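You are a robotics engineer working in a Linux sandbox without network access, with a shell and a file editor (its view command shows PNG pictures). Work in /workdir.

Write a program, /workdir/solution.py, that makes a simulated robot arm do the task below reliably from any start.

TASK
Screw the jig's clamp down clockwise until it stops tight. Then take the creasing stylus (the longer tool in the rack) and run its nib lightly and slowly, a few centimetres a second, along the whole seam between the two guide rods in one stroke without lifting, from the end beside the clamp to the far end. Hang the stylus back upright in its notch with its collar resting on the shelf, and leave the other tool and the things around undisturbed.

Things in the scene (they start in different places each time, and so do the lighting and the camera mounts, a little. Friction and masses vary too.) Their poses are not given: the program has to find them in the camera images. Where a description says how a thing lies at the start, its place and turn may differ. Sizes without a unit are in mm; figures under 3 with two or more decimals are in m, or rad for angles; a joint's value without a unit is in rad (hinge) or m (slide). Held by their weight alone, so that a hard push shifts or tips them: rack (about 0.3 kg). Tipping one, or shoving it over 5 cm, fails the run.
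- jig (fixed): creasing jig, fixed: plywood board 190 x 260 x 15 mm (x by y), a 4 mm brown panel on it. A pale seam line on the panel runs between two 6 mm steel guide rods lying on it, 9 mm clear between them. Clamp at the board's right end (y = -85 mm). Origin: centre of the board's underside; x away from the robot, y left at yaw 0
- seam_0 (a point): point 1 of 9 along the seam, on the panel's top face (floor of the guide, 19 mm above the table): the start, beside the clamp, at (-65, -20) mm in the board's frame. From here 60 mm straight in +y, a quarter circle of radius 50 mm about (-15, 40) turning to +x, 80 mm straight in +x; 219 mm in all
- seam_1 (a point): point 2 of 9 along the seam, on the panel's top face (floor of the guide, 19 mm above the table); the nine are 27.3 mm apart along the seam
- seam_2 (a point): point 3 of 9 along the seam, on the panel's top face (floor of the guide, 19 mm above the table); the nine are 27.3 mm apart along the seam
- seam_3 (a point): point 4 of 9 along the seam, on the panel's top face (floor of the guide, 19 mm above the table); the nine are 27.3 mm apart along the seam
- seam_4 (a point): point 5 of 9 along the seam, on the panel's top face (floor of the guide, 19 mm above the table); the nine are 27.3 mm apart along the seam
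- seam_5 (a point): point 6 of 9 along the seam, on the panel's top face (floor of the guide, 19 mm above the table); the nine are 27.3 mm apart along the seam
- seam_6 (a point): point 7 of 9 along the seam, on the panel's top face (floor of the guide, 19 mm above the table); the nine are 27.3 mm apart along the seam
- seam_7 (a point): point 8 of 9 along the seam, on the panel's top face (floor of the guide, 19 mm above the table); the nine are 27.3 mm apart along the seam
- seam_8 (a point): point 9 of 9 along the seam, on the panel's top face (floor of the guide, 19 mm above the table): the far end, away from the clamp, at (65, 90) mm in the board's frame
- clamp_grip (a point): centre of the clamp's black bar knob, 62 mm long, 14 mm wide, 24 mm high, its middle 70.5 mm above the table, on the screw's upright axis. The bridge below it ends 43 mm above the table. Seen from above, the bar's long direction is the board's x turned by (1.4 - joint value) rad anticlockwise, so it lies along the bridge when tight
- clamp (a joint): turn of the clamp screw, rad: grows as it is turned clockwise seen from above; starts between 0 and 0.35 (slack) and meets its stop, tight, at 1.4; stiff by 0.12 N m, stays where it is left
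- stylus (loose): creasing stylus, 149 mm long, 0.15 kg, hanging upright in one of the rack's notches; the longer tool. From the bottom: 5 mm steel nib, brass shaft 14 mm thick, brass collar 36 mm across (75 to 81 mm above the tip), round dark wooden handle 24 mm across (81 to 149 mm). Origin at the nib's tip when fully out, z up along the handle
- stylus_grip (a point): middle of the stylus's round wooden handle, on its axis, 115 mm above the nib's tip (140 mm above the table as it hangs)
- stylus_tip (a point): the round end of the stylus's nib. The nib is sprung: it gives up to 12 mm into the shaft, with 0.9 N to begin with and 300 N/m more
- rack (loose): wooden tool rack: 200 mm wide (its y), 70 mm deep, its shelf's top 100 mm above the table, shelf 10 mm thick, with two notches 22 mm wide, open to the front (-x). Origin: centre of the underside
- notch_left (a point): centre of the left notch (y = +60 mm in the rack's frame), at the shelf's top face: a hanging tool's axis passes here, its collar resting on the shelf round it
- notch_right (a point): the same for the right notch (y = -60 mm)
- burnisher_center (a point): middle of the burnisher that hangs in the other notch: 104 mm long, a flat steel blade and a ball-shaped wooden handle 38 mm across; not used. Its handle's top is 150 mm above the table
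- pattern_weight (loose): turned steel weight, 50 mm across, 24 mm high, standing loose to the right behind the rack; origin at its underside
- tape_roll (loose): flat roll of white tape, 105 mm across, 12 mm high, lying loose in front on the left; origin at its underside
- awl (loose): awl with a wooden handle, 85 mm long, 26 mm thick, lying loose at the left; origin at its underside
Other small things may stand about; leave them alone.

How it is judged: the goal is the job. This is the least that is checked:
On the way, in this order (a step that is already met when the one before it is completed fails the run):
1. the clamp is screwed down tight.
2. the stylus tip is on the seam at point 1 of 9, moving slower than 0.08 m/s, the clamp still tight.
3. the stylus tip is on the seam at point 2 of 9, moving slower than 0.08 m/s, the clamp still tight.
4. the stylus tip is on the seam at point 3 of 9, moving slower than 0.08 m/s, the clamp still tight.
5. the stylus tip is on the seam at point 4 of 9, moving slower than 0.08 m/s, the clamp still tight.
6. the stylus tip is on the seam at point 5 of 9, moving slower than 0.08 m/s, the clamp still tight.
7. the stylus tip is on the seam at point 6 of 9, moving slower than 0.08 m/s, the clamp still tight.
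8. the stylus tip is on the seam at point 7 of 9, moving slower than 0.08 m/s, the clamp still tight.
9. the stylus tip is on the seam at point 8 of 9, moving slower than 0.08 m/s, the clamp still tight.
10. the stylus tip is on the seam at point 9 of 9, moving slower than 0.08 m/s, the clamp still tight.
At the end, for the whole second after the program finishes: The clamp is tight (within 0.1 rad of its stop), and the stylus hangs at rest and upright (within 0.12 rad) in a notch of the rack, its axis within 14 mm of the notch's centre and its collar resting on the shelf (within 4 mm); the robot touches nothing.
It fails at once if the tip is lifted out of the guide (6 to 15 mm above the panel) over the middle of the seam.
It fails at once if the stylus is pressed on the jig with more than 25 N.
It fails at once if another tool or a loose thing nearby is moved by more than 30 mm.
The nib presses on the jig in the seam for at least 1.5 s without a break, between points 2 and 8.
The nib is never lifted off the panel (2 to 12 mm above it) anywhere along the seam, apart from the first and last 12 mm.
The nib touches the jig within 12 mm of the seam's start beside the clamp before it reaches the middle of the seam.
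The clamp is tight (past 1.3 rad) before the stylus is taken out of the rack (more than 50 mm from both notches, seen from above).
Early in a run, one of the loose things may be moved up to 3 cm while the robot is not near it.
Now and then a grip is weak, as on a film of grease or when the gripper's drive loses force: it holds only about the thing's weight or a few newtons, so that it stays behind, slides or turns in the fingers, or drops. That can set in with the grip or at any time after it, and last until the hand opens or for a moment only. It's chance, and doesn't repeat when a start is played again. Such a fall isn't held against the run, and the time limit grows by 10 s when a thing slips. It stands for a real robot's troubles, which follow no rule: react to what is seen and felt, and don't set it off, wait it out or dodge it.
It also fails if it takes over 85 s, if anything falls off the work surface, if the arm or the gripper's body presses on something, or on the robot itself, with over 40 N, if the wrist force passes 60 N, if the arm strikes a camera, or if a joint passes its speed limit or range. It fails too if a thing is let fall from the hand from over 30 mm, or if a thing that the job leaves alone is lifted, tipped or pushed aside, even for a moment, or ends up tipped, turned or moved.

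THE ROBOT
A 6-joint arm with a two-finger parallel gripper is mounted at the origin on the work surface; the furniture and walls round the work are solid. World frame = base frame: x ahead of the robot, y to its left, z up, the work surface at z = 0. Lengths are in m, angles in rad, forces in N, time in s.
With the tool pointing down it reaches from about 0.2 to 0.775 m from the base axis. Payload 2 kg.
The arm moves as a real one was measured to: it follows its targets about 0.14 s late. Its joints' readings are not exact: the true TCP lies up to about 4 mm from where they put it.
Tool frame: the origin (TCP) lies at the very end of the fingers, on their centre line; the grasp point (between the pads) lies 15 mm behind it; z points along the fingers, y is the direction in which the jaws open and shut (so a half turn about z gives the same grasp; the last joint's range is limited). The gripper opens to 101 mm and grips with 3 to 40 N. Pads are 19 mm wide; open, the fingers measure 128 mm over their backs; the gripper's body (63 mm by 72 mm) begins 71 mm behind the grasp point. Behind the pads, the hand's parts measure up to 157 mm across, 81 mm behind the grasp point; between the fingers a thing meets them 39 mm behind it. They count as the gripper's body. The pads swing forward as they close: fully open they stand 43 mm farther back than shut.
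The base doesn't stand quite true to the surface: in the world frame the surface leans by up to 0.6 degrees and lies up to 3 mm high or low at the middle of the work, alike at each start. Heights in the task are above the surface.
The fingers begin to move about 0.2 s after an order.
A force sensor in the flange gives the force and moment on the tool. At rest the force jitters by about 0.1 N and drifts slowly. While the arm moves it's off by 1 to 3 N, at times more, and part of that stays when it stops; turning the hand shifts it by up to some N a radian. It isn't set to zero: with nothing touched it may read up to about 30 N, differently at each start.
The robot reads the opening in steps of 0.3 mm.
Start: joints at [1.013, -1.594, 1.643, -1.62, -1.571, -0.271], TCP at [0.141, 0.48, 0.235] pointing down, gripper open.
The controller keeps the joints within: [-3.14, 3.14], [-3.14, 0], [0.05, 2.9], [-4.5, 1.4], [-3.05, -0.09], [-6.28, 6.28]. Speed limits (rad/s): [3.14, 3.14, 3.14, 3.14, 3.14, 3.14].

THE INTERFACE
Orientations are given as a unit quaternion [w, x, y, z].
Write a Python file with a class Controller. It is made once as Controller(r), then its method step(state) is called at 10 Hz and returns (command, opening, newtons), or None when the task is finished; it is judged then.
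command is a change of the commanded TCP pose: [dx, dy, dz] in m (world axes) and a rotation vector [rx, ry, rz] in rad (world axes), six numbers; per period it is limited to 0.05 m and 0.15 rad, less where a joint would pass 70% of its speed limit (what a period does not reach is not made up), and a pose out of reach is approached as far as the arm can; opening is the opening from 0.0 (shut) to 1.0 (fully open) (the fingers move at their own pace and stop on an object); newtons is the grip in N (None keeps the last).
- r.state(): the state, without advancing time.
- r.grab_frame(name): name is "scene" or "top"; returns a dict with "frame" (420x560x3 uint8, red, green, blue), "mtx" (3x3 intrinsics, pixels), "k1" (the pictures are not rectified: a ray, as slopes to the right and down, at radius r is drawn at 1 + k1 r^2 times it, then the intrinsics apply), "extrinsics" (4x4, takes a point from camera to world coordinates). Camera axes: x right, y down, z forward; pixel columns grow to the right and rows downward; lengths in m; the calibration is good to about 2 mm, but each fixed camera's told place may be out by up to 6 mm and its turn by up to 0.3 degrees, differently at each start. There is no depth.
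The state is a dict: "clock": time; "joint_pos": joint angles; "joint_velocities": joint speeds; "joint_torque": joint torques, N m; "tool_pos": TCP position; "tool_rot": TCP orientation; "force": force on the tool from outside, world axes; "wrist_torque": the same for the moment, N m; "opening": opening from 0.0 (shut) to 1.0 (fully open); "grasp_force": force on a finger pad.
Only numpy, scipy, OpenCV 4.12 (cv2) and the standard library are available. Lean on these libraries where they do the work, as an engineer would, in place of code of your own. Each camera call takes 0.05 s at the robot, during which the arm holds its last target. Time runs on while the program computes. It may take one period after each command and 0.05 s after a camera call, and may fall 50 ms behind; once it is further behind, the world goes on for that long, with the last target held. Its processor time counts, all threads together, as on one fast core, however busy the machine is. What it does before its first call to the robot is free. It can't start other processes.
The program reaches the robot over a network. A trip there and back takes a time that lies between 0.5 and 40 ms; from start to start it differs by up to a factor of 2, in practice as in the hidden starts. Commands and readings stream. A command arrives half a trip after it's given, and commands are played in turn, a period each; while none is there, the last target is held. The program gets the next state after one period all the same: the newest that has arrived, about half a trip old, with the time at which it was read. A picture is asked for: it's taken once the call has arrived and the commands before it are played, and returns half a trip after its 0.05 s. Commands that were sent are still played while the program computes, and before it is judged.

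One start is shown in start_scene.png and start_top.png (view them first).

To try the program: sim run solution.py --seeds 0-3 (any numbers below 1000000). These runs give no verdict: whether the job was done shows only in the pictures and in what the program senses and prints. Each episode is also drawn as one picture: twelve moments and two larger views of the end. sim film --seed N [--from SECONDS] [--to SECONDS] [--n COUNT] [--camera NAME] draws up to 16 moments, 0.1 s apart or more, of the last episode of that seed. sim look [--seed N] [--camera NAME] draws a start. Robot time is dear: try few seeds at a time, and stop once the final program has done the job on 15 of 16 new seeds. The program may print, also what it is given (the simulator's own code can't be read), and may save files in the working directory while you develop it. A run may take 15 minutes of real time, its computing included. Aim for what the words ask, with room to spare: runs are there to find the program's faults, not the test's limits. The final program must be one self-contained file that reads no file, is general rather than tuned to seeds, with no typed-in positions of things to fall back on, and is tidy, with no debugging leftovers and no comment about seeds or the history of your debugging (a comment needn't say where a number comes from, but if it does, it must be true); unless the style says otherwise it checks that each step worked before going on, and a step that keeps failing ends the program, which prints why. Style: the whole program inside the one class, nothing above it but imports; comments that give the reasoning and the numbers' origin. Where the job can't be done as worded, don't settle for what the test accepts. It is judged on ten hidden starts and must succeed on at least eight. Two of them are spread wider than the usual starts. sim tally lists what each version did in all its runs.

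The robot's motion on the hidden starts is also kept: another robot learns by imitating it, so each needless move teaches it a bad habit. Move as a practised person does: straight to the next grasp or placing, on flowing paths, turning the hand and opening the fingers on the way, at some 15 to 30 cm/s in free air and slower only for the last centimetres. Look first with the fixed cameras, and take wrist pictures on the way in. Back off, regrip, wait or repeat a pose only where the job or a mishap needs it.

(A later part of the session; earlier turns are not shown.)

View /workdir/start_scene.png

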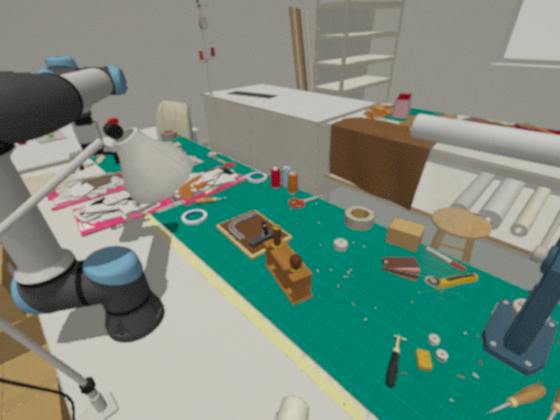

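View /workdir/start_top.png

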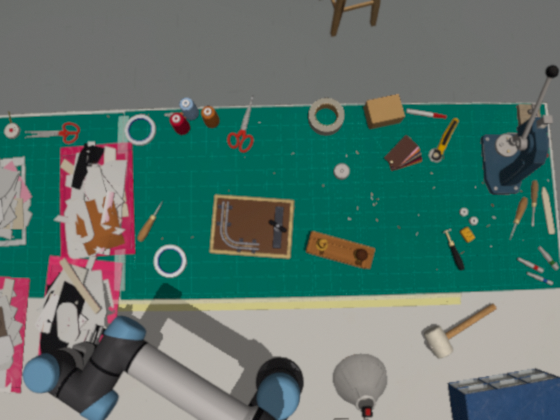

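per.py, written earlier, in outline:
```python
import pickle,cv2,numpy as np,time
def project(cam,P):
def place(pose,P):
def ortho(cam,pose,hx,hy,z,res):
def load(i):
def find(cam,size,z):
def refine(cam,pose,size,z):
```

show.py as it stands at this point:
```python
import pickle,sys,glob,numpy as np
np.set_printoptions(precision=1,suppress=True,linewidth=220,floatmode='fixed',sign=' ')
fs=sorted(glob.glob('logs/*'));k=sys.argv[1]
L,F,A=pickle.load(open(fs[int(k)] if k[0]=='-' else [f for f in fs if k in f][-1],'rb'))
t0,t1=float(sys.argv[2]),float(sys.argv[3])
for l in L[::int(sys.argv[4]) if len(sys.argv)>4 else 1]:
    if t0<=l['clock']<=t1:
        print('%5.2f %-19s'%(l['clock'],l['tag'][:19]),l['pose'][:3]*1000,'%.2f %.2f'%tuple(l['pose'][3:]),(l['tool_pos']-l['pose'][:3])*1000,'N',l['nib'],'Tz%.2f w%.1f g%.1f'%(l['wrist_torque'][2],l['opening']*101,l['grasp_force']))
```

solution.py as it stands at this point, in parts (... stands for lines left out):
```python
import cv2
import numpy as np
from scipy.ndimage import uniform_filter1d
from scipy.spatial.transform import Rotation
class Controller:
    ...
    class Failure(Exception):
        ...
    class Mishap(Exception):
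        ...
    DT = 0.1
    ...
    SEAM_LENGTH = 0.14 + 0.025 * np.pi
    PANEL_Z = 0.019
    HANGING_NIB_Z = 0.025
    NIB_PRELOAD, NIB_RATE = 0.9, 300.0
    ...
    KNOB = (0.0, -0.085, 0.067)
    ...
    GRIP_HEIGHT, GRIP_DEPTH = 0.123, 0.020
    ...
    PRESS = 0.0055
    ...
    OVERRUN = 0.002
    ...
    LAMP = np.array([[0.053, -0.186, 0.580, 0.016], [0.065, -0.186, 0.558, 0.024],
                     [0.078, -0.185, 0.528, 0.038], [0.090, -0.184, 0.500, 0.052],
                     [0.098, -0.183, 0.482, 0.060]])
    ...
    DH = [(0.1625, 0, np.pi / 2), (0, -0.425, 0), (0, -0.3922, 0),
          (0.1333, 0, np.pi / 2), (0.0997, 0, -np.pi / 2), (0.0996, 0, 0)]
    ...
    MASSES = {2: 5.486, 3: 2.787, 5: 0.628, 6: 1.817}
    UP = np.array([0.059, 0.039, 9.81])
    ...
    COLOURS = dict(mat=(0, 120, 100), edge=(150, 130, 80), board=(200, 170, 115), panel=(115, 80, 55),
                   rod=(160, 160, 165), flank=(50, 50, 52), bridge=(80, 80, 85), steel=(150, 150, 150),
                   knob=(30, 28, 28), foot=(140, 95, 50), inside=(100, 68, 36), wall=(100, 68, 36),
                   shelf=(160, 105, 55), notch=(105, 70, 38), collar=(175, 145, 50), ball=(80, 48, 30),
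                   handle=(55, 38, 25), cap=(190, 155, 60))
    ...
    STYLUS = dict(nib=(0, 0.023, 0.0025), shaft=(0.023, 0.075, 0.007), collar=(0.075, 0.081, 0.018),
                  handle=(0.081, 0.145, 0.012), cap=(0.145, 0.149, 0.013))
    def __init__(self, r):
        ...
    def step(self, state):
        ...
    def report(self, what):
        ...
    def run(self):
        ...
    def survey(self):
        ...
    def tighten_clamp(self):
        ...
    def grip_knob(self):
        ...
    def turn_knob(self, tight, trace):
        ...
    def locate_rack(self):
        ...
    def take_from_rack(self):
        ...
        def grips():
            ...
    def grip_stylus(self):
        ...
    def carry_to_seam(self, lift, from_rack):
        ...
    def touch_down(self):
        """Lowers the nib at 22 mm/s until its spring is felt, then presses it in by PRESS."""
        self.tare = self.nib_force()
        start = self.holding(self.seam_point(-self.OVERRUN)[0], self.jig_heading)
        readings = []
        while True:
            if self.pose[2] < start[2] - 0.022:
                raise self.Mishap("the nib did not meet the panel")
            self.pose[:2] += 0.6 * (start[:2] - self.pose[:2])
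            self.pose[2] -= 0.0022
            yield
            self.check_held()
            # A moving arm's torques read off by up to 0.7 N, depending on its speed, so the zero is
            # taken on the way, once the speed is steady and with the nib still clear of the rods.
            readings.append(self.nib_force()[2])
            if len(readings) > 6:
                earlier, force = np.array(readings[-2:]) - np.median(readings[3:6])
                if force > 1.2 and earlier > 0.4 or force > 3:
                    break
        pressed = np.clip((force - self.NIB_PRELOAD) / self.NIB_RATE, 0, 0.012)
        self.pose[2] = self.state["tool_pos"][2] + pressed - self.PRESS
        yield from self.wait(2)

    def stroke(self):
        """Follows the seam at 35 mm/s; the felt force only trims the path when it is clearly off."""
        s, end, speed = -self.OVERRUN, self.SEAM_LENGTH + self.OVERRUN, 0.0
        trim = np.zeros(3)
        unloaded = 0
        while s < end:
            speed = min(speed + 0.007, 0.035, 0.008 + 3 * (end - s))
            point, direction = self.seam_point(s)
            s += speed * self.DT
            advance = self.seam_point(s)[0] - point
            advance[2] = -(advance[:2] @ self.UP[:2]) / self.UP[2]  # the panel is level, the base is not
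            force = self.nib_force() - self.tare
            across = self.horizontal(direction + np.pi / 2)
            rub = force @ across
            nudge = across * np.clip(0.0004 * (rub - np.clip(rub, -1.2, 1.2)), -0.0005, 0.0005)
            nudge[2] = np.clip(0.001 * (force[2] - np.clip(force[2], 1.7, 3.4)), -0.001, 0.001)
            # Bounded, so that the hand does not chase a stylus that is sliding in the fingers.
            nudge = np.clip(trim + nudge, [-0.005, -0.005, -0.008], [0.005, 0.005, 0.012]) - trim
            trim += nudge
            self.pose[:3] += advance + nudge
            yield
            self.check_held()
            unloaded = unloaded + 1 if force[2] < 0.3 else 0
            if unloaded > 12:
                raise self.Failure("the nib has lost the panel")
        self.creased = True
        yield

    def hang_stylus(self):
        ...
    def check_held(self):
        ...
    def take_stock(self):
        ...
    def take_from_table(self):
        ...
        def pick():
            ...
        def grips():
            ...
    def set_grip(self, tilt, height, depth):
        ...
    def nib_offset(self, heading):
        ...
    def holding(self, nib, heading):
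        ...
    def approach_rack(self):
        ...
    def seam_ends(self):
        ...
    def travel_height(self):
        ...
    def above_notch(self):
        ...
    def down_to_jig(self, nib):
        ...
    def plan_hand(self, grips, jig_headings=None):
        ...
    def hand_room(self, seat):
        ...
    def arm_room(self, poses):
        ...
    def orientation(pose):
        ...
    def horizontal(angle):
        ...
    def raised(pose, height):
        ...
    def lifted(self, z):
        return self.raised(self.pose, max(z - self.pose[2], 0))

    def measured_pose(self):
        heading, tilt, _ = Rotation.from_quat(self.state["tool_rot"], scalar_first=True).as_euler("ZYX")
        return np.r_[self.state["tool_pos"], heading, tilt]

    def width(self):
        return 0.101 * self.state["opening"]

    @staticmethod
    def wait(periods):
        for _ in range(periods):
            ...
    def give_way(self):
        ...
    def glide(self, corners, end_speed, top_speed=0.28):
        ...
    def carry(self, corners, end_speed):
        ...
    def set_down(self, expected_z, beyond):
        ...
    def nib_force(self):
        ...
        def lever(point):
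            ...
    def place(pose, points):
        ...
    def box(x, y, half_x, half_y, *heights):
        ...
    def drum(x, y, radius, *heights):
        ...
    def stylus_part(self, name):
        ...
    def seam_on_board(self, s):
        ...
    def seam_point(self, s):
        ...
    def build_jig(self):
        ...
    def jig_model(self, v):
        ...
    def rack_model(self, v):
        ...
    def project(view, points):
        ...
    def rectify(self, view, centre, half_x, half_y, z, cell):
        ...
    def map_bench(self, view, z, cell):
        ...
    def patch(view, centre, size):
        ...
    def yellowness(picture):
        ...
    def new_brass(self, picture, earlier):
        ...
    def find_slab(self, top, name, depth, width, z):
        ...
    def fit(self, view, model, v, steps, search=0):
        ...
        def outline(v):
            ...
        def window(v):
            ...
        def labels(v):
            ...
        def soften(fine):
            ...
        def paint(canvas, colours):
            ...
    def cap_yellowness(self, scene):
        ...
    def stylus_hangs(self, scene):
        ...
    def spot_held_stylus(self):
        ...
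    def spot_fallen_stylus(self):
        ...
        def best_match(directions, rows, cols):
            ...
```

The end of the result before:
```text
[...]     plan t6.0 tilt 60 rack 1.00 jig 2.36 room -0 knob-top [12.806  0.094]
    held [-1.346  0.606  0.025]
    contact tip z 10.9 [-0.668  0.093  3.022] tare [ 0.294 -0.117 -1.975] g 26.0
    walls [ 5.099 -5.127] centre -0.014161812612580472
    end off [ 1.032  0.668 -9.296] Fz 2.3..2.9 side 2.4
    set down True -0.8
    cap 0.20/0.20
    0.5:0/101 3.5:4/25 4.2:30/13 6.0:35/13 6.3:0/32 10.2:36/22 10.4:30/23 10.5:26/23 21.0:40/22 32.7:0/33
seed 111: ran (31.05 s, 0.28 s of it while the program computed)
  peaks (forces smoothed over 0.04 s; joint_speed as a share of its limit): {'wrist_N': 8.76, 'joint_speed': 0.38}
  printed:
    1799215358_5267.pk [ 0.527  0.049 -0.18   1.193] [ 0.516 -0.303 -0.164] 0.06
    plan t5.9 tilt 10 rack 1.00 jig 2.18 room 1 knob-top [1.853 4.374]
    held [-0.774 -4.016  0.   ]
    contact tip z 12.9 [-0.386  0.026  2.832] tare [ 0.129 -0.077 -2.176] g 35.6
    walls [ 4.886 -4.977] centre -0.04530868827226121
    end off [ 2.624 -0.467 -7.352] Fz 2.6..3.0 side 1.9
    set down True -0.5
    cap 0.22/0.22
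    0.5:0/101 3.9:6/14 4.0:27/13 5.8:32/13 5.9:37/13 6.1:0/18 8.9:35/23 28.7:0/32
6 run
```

```bash
cd /workdir; mv logs/* old; python3 - <<'E'
s=open('solution.py').read()
s=s.replace('''        pressed = np.clip((force - self.NIB_PRELOAD) / self.NIB_RATE, 0, 0.012)
        self.pose[2] = self.state["tool_pos"][2] + pressed - self.PRESS
''','''        # The torques trail the load by some 0.06 s, or 1.3 mm at this speed.
        touched = self.state["tool_pos"][2] + np.clip((force - self.NIB_PRELOAD) / self.NIB_RATE + 0.0013, 0, 0.012)
        self.pose[2] = touched - self.PRESS
        # Where the panel was met tells how far the stylus has slid, which matters for hanging it up.
        self.grip[1] = self.PANEL_Z + self.level_rise(start[:3] - self.hanging) - touched
''')
s=s.replace("advance[2] = -(advance[:2] @ self.UP[:2]) / self.UP[2]  # the panel is level, the base is not","advance[2] = self.level_rise(advance)")
s=s.replace("        self.creased = True\n        yield\n","        self.creased = True\n        self.grip[1] -= trim[2]\n        yield\n")
s=s.replace('''    def width(self):''','''    def level_rise(self, way):
        """Change of z along a level `way`: the bench is level, the arm's base is not quite."""
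        return -(way[:2] @ self.UP[:2]) / self.UP[2]

    def width(self):''')
open('solution.py','w').write(s)
E
cat > inj.py <<'E'
Dev=Controller
class Controller(Dev):
    done=False
    def carry_to_seam(s,lift,from_rack):
        if not s.done:
            s.done=True
            k=int(s.jig_top[0]*1e4)%3
            p=[s.place(s.jig,[0,0,.0205]),s.place(s.jig,[-.02,.21,.0015]),s.place(s.jig,[.03,.03,.0205])][k]
            print('inject',k,p)
            yield from s.carry([lift,*s.down_to_jig(p)],.03)
            yield from s.wait(2)
            s.opening=.6;yield from s.wait(2)
            yield from s.glide([s.raised(s.pose,.07)],.2)
            s.opening=0;yield from s.wait(7)
            s.check_held()
        yield from super().carry_to_seam(lift,from_rack)
E
cat solution.py wrap.py inj.py > dev.py; sim run dev.py --seeds 112-114
```

```text
seed 112: ran (42.63 s, 0.47 s of it while the program computed)
  peaks (forces smoothed over 0.04 s; joint_speed as a share of its limit): {'wrist_N': 14.23, 'joint_speed': 0.52}
  printed:
    1799215438_5822.pk [ 0.582  0.024 -0.288  1.149] [ 0.409 -0.274 -0.215] 0.06
    plan t6.0 tilt 20 rack 0.60 jig 2.07 room 0 knob-top [-1.674 -8.871]
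    inject 2 [0.618 0.035 0.021]
    13.6 s: the stylus has left the fingers.
    cap 0.11/0.21
    fallen (array([ 0.32 , -0.006,  0.024]), np.float64(0.4399999999999999), np.float64(-0.06999999999999951))
    fallen (array([ 0.32 , -0.006,  0.024]), np.float64(0.4399999999999999), np.float64(-0.06999999999999951))
    plan t17.9 tilt 60 rack 1.30 jig 2.07 room 10 knob-top [-1.674 -8.871]
    set down False -2.8
    held [-6.464 -2.635  0.1  ]
    contact tip z 12.0 [-2.175  0.556  2.591] tare [ 0.374 -0.345 -1.973] g 44.3
    end off [ 0.047  0.635 -8.226] Fz 2.8..3.3 side 2.4
    set down True 0.9
    cap 0.21/0.21
    0.5:0/101 4.1:6/16 4.2:29/13 6.0:32/13 6.1:0/18 8.8:35/23 12.5:0/32 23.4:37/22 24.7:44/22 40.3:0/31
seed 113: ran (18.99 s, 0.5 s of it while the program computed)
  peaks (forces smoothed over 0.04 s; joint_speed as a share of its limit): {'wrist_N': 18.01, 'joint_speed': 0.28}
  printed:
    1799215439_6113.pk [0.611 0.07  0.064 1.089] [ 0.577 -0.245 -0.267] 0.06
    plan t6.2 tilt 10 rack -0.10 jig -0.72 room 1 knob-top [-5.719 -4.408]
    inject 2 [0.634 0.097 0.021]
    12.9 s: the stylus has left the fingers.
    cap 0.07/0.22
    fallen (array([0.637, 0.098, 0.031]), np.float64(6.18), np.float64(-0.11999999999999955))
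    fallen (array([0.637, 0.098, 0.031]), np.float64(6.18), np.float64(-0.11999999999999955))
    0.4:0/101 4.0:6/15 4.1:27/13 6.1:34/13 6.2:39/13 6.4:0/18 8.6:36/23 11.8:0/33
    Gave up: the arm cannot handle the stylus there without striking something.
seed 114: ran (44.5 s, 0.53 s of it while the program computed)
  peaks (forces smoothed over 0.04 s; joint_speed as a share of its limit): {'wrist_N': 17.71, 'joint_speed': 0.52}
  printed:
    1799215439_5415.pk [0.542 0.097 0.123 1.324] [ 0.463 -0.406 -0.091] 0.06
    plan t6.8 tilt 40 rack 1.30 jig 2.48 room 0 knob-top [10.092  3.961]
    inject 0 [0.552 0.101 0.021]
    15.4 s: the stylus has left the fingers.
    cap 0.08/0.22
    fallen (array([0.294, 0.118, 0.024]), np.float64(6.06), np.float64(-0.06999999999999951))
    fallen (array([0.294, 0.118, 0.024]), np.float64(6.06), np.float64(-0.06999999999999951))
    plan t19.5 tilt 60 rack 1.30 jig 2.48 room 11 knob-top [10.092  3.961]
    set down False -2.8
    held [ 2.971 -1.74  -0.05 ]
    contact tip z 11.8 [-1.728  0.625  3.656] tare [ 0.463 -0.225 -1.67 ] g 35.6
    end off [ 2.48   0.315 -8.452] Fz 1.9..2.8 side 1.5
    set down True -1.5
    cap 0.21/0.22
    0.5:0/101 3.9:6/21 4.5:28/13 6.5:31/13 6.7:36/13 6.8:41/13 7.0:0/26 10.4:37/23 10.6:6/24 10.9:43/22 14.3:0/32 24.5:36/22 42.2:0/31
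seed 112 drawn, picture: /workdir/pics/film_50_112.png
seed 113 drawn, picture: /workdir/pics/film_50_113.png
seed 114 drawn, picture: /workdir/pics/film_50_114.png
3 run
```

```bash
cd /workdir; sim film --seed 112 --from 12.4 --to 27 --n 12; python3 - <<'E'
import pickle,glob,numpy as np,cv2
from per import *
o=[]
for f in sorted(glob.glob('logs/*')):
    L,F,A=pickle.load(open(f,'rb'));k=[i for i,x in enumerate(F) if x[1]=='top'][1];v=F[k][2]
    o.append(cv2.resize(v['frame'][110:330,160:400],None,fx=2.5,fy=2.5,interpolation=cv2.INTER_CUBIC)[...,::-1])
cv2.imwrite('s.png',np.hstack(o))
E
python3 show.py _5822 21.5 25;python3 show.py _5822 28 32; sim tally | tail -3
```

View /workdir/s.png

View /workdir/pics/film_50_112.png

```text
picture: /workdir/pics/part_2_112.png
21.56 run/take_from/glide [ 422.0   42.0   45.5] 3.58 -0.59 [  0.2   0.0  24.4] N [-1.1 -1.4 -8.0] Tz-0.07 w42.5 g0.0
21.66 run/take_from/glide [ 422.0   42.0   36.0] 3.58 -0.59 [ 0.1 -0.0 17.4] N [-0.9 -1.1 -6.4] Tz-0.06 w42.5 g0.0
21.76 run/take_from/glide [ 422.0   42.0   29.3] 3.58 -0.59 [-0.0 -0.0 12.2] N [-0.6 -0.8 -4.6] Tz-0.09 w42.5 g0.0
21.86 run/take_from/glide [ 422.0   42.0   24.7] 3.58 -0.59 [-0.0 -0.0  8.6] N [-0.5 -0.6 -3.5] Tz-0.07 w42.5 g0.0
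21.96 run/take_from/glide [ 422.0   42.0   23.9] 3.58 -0.59 [-0.1 -0.0  3.8] N [-0.5 -0.7 -4.4] Tz-0.07 w42.5 g0.0
22.06 run/take_from/set_d [ 422.0   42.0   20.9] 3.58 -0.59 [-0.1  0.0  3.9] N [ 0.0  0.0  0.3] Tz-0.07 w42.5 g0.0
22.16 run/take_from/set_d [ 422.0   42.0   17.9] 3.58 -0.59 [ 0.0 -0.0  4.3] N [ 0.1  0.1  0.4] Tz-0.08 w42.5 g0.0
22.26 run/take_from/set_d [ 422.0   42.0   14.9] 3.58 -0.59 [ 0.0  0.0  4.4] N [-0.0 -0.0  0.1] Tz-0.05 w42.5 g0.0
22.36 run/take_from/set_d [ 422.0   42.0   12.5] 3.58 -0.59 [-0.0 -0.0  3.9] N [-0.1 -0.1 -0.5] Tz-0.07 w42.5 g0.0
22.46 run/take_from/set_d [ 422.0   42.0   11.0] 3.58 -0.59 [-0.0  0.0  2.8] N [-0.1 -0.2 -1.1] Tz-0.08 w42.5 g0.0
22.56 run/take_from/set_d [ 422.0   42.0   10.0] 3.58 -0.59 [-0.0 -0.0  1.9] N [-0.1 -0.2 -0.7] Tz-0.07 w42.5 g0.0
22.66 run/take_from/set_d [ 422.0   42.0    9.0] 3.58 -0.59 [-0.0 -0.0  1.6] N [-0.0 -0.1 -0.2] Tz-0.08 w42.5 g0.0
22.76 run/take_from/set_d [ 422.0   42.0    8.0] 3.58 -0.59 [-0.0 -0.0  1.5] N [ 0.0 -0.0 -0.0] Tz-0.08 w42.5 g0.0
22.86 run/take_from/set_d [ 422.0   42.0    7.0] 3.58 -0.59 [-0.0 -0.0  1.5] N [ 0.0 -0.0  0.1] Tz-0.08 w42.5 g0.0
22.96 run/take_from/set_d [ 422.0   42.0    6.0] 3.58 -0.59 [-0.0 -0.0  1.5] N [-0.0 -0.0  0.1] Tz-0.06 w42.5 g0.0
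23.06 run/take_from/grip_ [ 422.0   42.0    6.0] 3.58 -0.59 [-0.0  0.0  0.6] N [-0.1 -0.2 -0.9] Tz-0.07 w42.5 g0.0
23.16 run/take_from/grip_ [ 422.0   42.0    6.0] 3.58 -0.59 [-0.0 -0.0  0.1] N [-0.0 -0.1 -0.3] Tz-0.09 w42.5 g0.0
23.26 run/take_from/grip_ [ 422.0   42.0    6.0] 3.58 -0.59 [-0.0 -0.0  0.0] N [-0.0 -0.0 -0.0] Tz-0.08 w33.3 g0.0
23.36 run/take_from/grip_ [ 422.0   42.0    6.0] 3.58 -0.59 [ 0.0 -0.0  0.1] N [ 1.0  1.1  8.1] Tz-0.25 w22.2 g36.6
23.46 run/take_from/grip_ [ 422.0   42.0    6.0] 3.58 -0.59 [ 0.1 -0.0  0.2] N [ 0.2  0.5  4.3] Tz-0.17 w22.2 g36.1
23.56 run/carry_to_/carry [ 422.0   42.0   12.0] 3.58 -0.59 [-0.0  0.0 -5.5] N [-0.5 -0.9 -5.8] Tz-0.03 w22.2 g35.7
23.66 run/carry_to_/carry [ 422.0   42.0   24.0] 3.58 -0.59 [ -0.2   0.0 -13.8] N [-1.0 -1.3 -9.2] Tz-0.08 w22.2 g35.7
23.76 run/carry_to_/carry [ 422.0   42.0   42.0] 3.58 -0.59 [ -0.2   0.0 -22.6] N [-1.1 -1.3 -9.4] Tz-0.08 w22.2 g35.7
23.86 run/carry_to_/carry [ 422.0   42.0   66.0] 3.58 -0.59 [ -0.0   0.0 -31.5] N [-1.1 -1.2 -9.1] Tz-0.08 w22.2 g35.7
23.96 run/carry_to_/carry [ 422.0   42.0   92.0] 3.58 -0.59 [  0.2   0.0 -36.7] N [-0.6 -0.6 -5.3] Tz-0.06 w22.2 g35.6
24.06 run/carry_to_/carry [ 422.0   42.0  118.0] 3.58 -0.59 [  0.4   0.0 -38.4] N [-0.1 -0.1 -2.0] Tz-0.08 w22.2 g35.6
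24.16 run/carry_to_/carry [ 422.0   42.0  144.0] 3.58 -0.59 [  0.5   0.0 -38.8] N [-0.0  0.1 -0.9] Tz-0.09 w22.2 g35.6
24.26 run/carry_to_/carry [ 422.0   42.0  170.0] 3.58 -0.59 [  0.6   0.0 -38.9] N [ 0.0  0.2 -0.7] Tz-0.07 w22.2 g35.6
24.36 run/carry_to_/carry [ 422.5   41.8  195.7] 3.57 -0.59 [  0.2   0.2 -38.6] N [-0.2 -0.0 -1.2] Tz-0.09 w22.2 g35.6
24.46 run/carry_to_/carry [ 424.9   40.9  215.3] 3.53 -0.54 [ -1.8   1.0 -32.8] N [-0.5  0.3  1.1] Tz-0.08 w22.2 g35.6
24.56 run/carry_to_/carry [ 428.7   39.5  221.6] 3.47 -0.48 [ -3.9   1.9 -18.0] N [ 0.7  1.5  8.9] Tz-0.11 w22.2 g35.6
24.66 run/carry_to_/carry [ 432.6   38.0  222.6] 3.41 -0.41 [-5.1  2.3 -6.9] N [ 0.4  0.9  5.6] Tz-0.06 w21.6 g44.0
24.76 run/carry_to_/carry [ 436.5   36.5  223.6] 3.35 -0.34 [-5.7  2.3 -3.1] N [ 0.3  0.3  1.7] Tz-0.05 w21.6 g44.0
24.86 run/carry_to_/carry [ 440.4   35.0  224.5] 3.28 -0.27 [-5.9  2.2 -2.1] N [ 0.2  0.0 -0.3] Tz-0.10 w21.6 g44.0
24.96 run/carry_to_/carry [ 444.3   33.5  225.5] 3.22 -0.20 [-5.9  2.2 -1.9] N [ 0.2  0.0 -0.7] Tz-0.06 w21.6 g44.0
28.02 run/touch_dow       [ 512.9   10.9  151.2] 2.07 1.05 [ 0.2 -0.5  3.0] N [-0.8  0.6 -0.9] Tz-0.05 w21.6 g44.0
28.12 run/touch_dow       [ 512.9   10.9  149.0] 2.07 1.05 [ 0.1 -0.2  3.0] N [-0.4  0.3 -1.2] Tz-0.08 w21.6 g44.0
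28.23 run/touch_dow       [ 512.9   11.0  146.8] 2.07 1.05 [-0.0 -0.0  3.1] N [-0.3  0.1 -1.3] Tz-0.07 w21.6 g44.0
28.32 run/touch_dow       [ 512.9   11.0  144.6] 2.07 1.05 [-0.0  0.0  3.0] N [-0.1  0.0 -1.4] Tz-0.08 w21.6 g44.0
28.43 run/touch_dow       [ 512.9   11.0  142.4] 2.07 1.05 [-0.1  0.0  3.1] N [-0.1  0.0 -1.4] Tz-0.06 w21.6 g44.0
28.52 run/touch_dow       [ 512.9   11.0  140.2] 2.07 1.05 [-0.1  0.0  3.1] N [-0.0  0.0 -1.5] Tz-0.04 w21.6 g44.0
28.62 run/touch_dow       [ 512.9   11.0  138.0] 2.07 1.05 [-0.1  0.0  3.1] N [-0.1  0.0 -1.5] Tz-0.02 w21.6 g44.0
28.73 run/touch_dow       [ 512.9   11.0  135.8] 2.07 1.05 [-0.1  0.0  3.1] N [-1.0  0.1 -0.3] Tz-0.32 w21.6 g44.1
28.82 run/touch_dow       [ 512.9   11.0  133.6] 2.07 1.05 [-0.1  0.1  3.0] N [-1.6  0.8 -1.0] Tz-0.36 w21.6 g44.1
28.93 run/touch_dow       [ 512.9   11.0  131.4] 2.07 1.05 [-0.1  0.0  3.0] N [-2.0  0.6 -0.4] Tz-0.48 w21.6 g44.2
29.02 run/touch_dow       [ 512.9   11.0  129.2] 2.07 1.05 [-0.1 -0.0  3.1] N [-2.1  0.5  0.2] Tz-0.51 w21.6 g44.2
29.12 run/touch_dow/wait  [ 512.9   11.0  129.8] 2.07 1.05 [-0.1 -0.0  0.5] N [-0.2 -1.0 -1.3] Tz-0.47 w21.6 g44.3
29.23 run/touch_dow/wait  [ 512.9   11.0  129.8] 2.07 1.05 [-0.1 -0.0 -0.0] N [-1.8  0.2  0.6] Tz-0.48 w21.6 g44.3
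29.32 run/stroke/stroke   [ 512.7   11.8  129.8] 2.07 1.05 [ 0.1 -0.8 -0.0] N [-1.6 -0.1  0.5] Tz-0.51 w21.6 g44.3
29.43 run/stroke/stroke   [ 512.8   13.2  129.8] 2.07 1.05 [-0.2 -1.7 -0.0] N [-1.9 -0.5  0.7] Tz-0.60 w21.6 g44.3
29.52 run/stroke/stroke   [ 513.0   15.3  129.8] 2.07 1.05 [-0.4 -2.7 -0.0] N [-1.5 -0.6  0.6] Tz-0.60 w21.6 g44.3
29.62 run/stroke/stroke   [ 513.6   18.1  129.8] 2.07 1.05 [-0.8 -3.7  0.0] N [-1.4 -0.7  0.8] Tz-0.57 w21.6 g44.3
29.73 run/stroke/stroke   [ 514.4   21.5  129.7] 2.07 1.05 [-1.1 -4.7  0.1] N [-1.2 -0.9  0.8] Tz-0.51 w21.6 g44.3
29.82 run/stroke/stroke   [ 515.4   24.8  129.7] 2.07 1.05 [-1.4 -5.0  0.1] N [-1.3 -0.6  1.1] Tz-0.45 w21.6 g44.2
29.93 run/stroke/stroke   [ 516.2   28.2  129.7] 2.07 1.05 [-1.3 -5.1  0.1] N [-1.2 -0.7  1.1] Tz-0.43 w21.6 g44.2
30.02 run/stroke/stroke   [ 517.2   31.6  129.7] 2.07 1.05 [-1.4 -5.2  0.1] N [-1.1 -0.7  1.2] Tz-0.40 w21.6 g44.2
30.12 run/stroke/stroke   [ 518.1   35.0  129.7] 2.07 1.05 [-1.4 -5.1  0.1] N [-1.0 -0.7  1.2] Tz-0.36 w21.6 g44.2
30.23 run/stroke/stroke   [ 519.1   38.3  129.6] 2.07 1.05 [-1.5 -5.1  0.1] N [-0.9 -0.7  1.2] Tz-0.35 w21.6 g44.2
30.32 run/stroke/stroke   [ 520.1   41.7  129.6] 2.07 1.05 [-1.5 -5.1  0.1] N [-0.8 -0.7  1.1] Tz-0.33 w21.6 g44.2
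30.43 run/stroke/stroke   [ 521.1   45.0  129.6] 2.07 1.05 [-1.5 -5.1  0.1] N [-0.7 -0.7  1.1] Tz-0.34 w21.6 g44.2
30.52 run/stroke/stroke   [ 522.1   48.4  129.6] 2.07 1.05 [-1.5 -5.1  0.1] N [-0.7 -0.7  1.1] Tz-0.34 w21.6 g44.2
30.62 run/stroke/stroke   [ 523.1   51.8  129.6] 2.07 1.05 [-1.5 -5.1  0.1] N [-0.7 -0.7  1.1] Tz-0.33 w21.6 g44.2
30.73 run/stroke/stroke   [ 524.1   55.1  129.5] 2.07 1.05 [-1.5 -5.1  0.1] N [-0.6 -0.7  1.1] Tz-0.32 w21.6 g44.2
30.82 run/stroke/stroke   [ 525.1   58.5  129.5] 2.07 1.05 [-1.5 -5.1  0.1] N [-0.7 -0.7  1.1] Tz-0.33 w21.6 g44.2
30.93 run/stroke/stroke   [ 526.1   61.8  129.5] 2.07 1.05 [-1.5 -5.1  0.1] N [-0.7 -0.7  1.1] Tz-0.32 w21.6 g44.2
31.02 run/stroke/stroke   [ 527.0   65.2  129.5] 2.07 1.05 [-1.5 -5.1  0.1] N [-0.6 -0.8  1.1] Tz-0.31 w21.6 g44.2
31.12 run/stroke/stroke   [ 528.0   68.5  129.5] 2.07 1.05 [-1.5 -5.1  0.1] N [-0.6 -0.7  1.1] Tz-0.29 w21.6 g44.2
31.23 run/stroke/stroke   [ 529.0   71.9  129.4] 2.07 1.05 [-1.5 -5.1  0.2] N [-0.6 -0.7  1.1] Tz-0.28 w21.6 g44.2
31.32 run/stroke/stroke   [ 530.2   75.2  129.4] 2.07 1.05 [-1.6 -5.1  0.2] N [-0.7 -0.7  1.2] Tz-0.30 w21.6 g44.2
31.43 run/stroke/stroke   [ 531.6   78.4  129.4] 2.07 1.05 [-1.9 -4.9  0.1] N [-1.0 -0.6  1.3] Tz-0.34 w21.6 g44.1
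31.52 run/stroke/stroke   [ 533.2   81.5  129.4] 2.07 1.05 [-2.3 -4.8  0.1] N [-1.2 -0.5  1.3] Tz-0.37 w21.6 g44.1
31.62 run/stroke/stroke   [ 535.0   84.5  129.4] 2.07 1.05 [-2.6 -4.6  0.1] N [-1.4 -0.5  1.3] Tz-0.45 w21.6 g44.2
31.73 run/stroke/stroke   [ 537.0   87.4  129.3] 2.07 1.05 [-2.8 -4.5  0.1] N [-1.7 -0.3  1.2] Tz-0.46 w21.6 g44.1
31.82 run/stroke/stroke   [ 539.1   90.2  129.3] 2.07 1.05 [-3.0 -4.3  0.1] N [-1.6 -0.2  1.2] Tz-0.47 w21.6 g44.1
31.93 run/stroke/stroke   [ 541.4   92.8  129.3] 2.07 1.05 [-3.3 -4.1  0.0] N [-2.0 -0.1  1.3] Tz-0.53 w21.6 g44.1
version 7, dev.py: 6 runs, on seeds 101,103,108-111; peak wrist force 32 N, highest fall 0 mm, largest shift of a thing to be left alone 0 mm
version 8, dev.py: 3 runs, on seeds 112-114; peak wrist force 18 N, highest fall 133 mm, largest shift of a thing to be left alone 4 mm
The program as it stands hasn't run.
```

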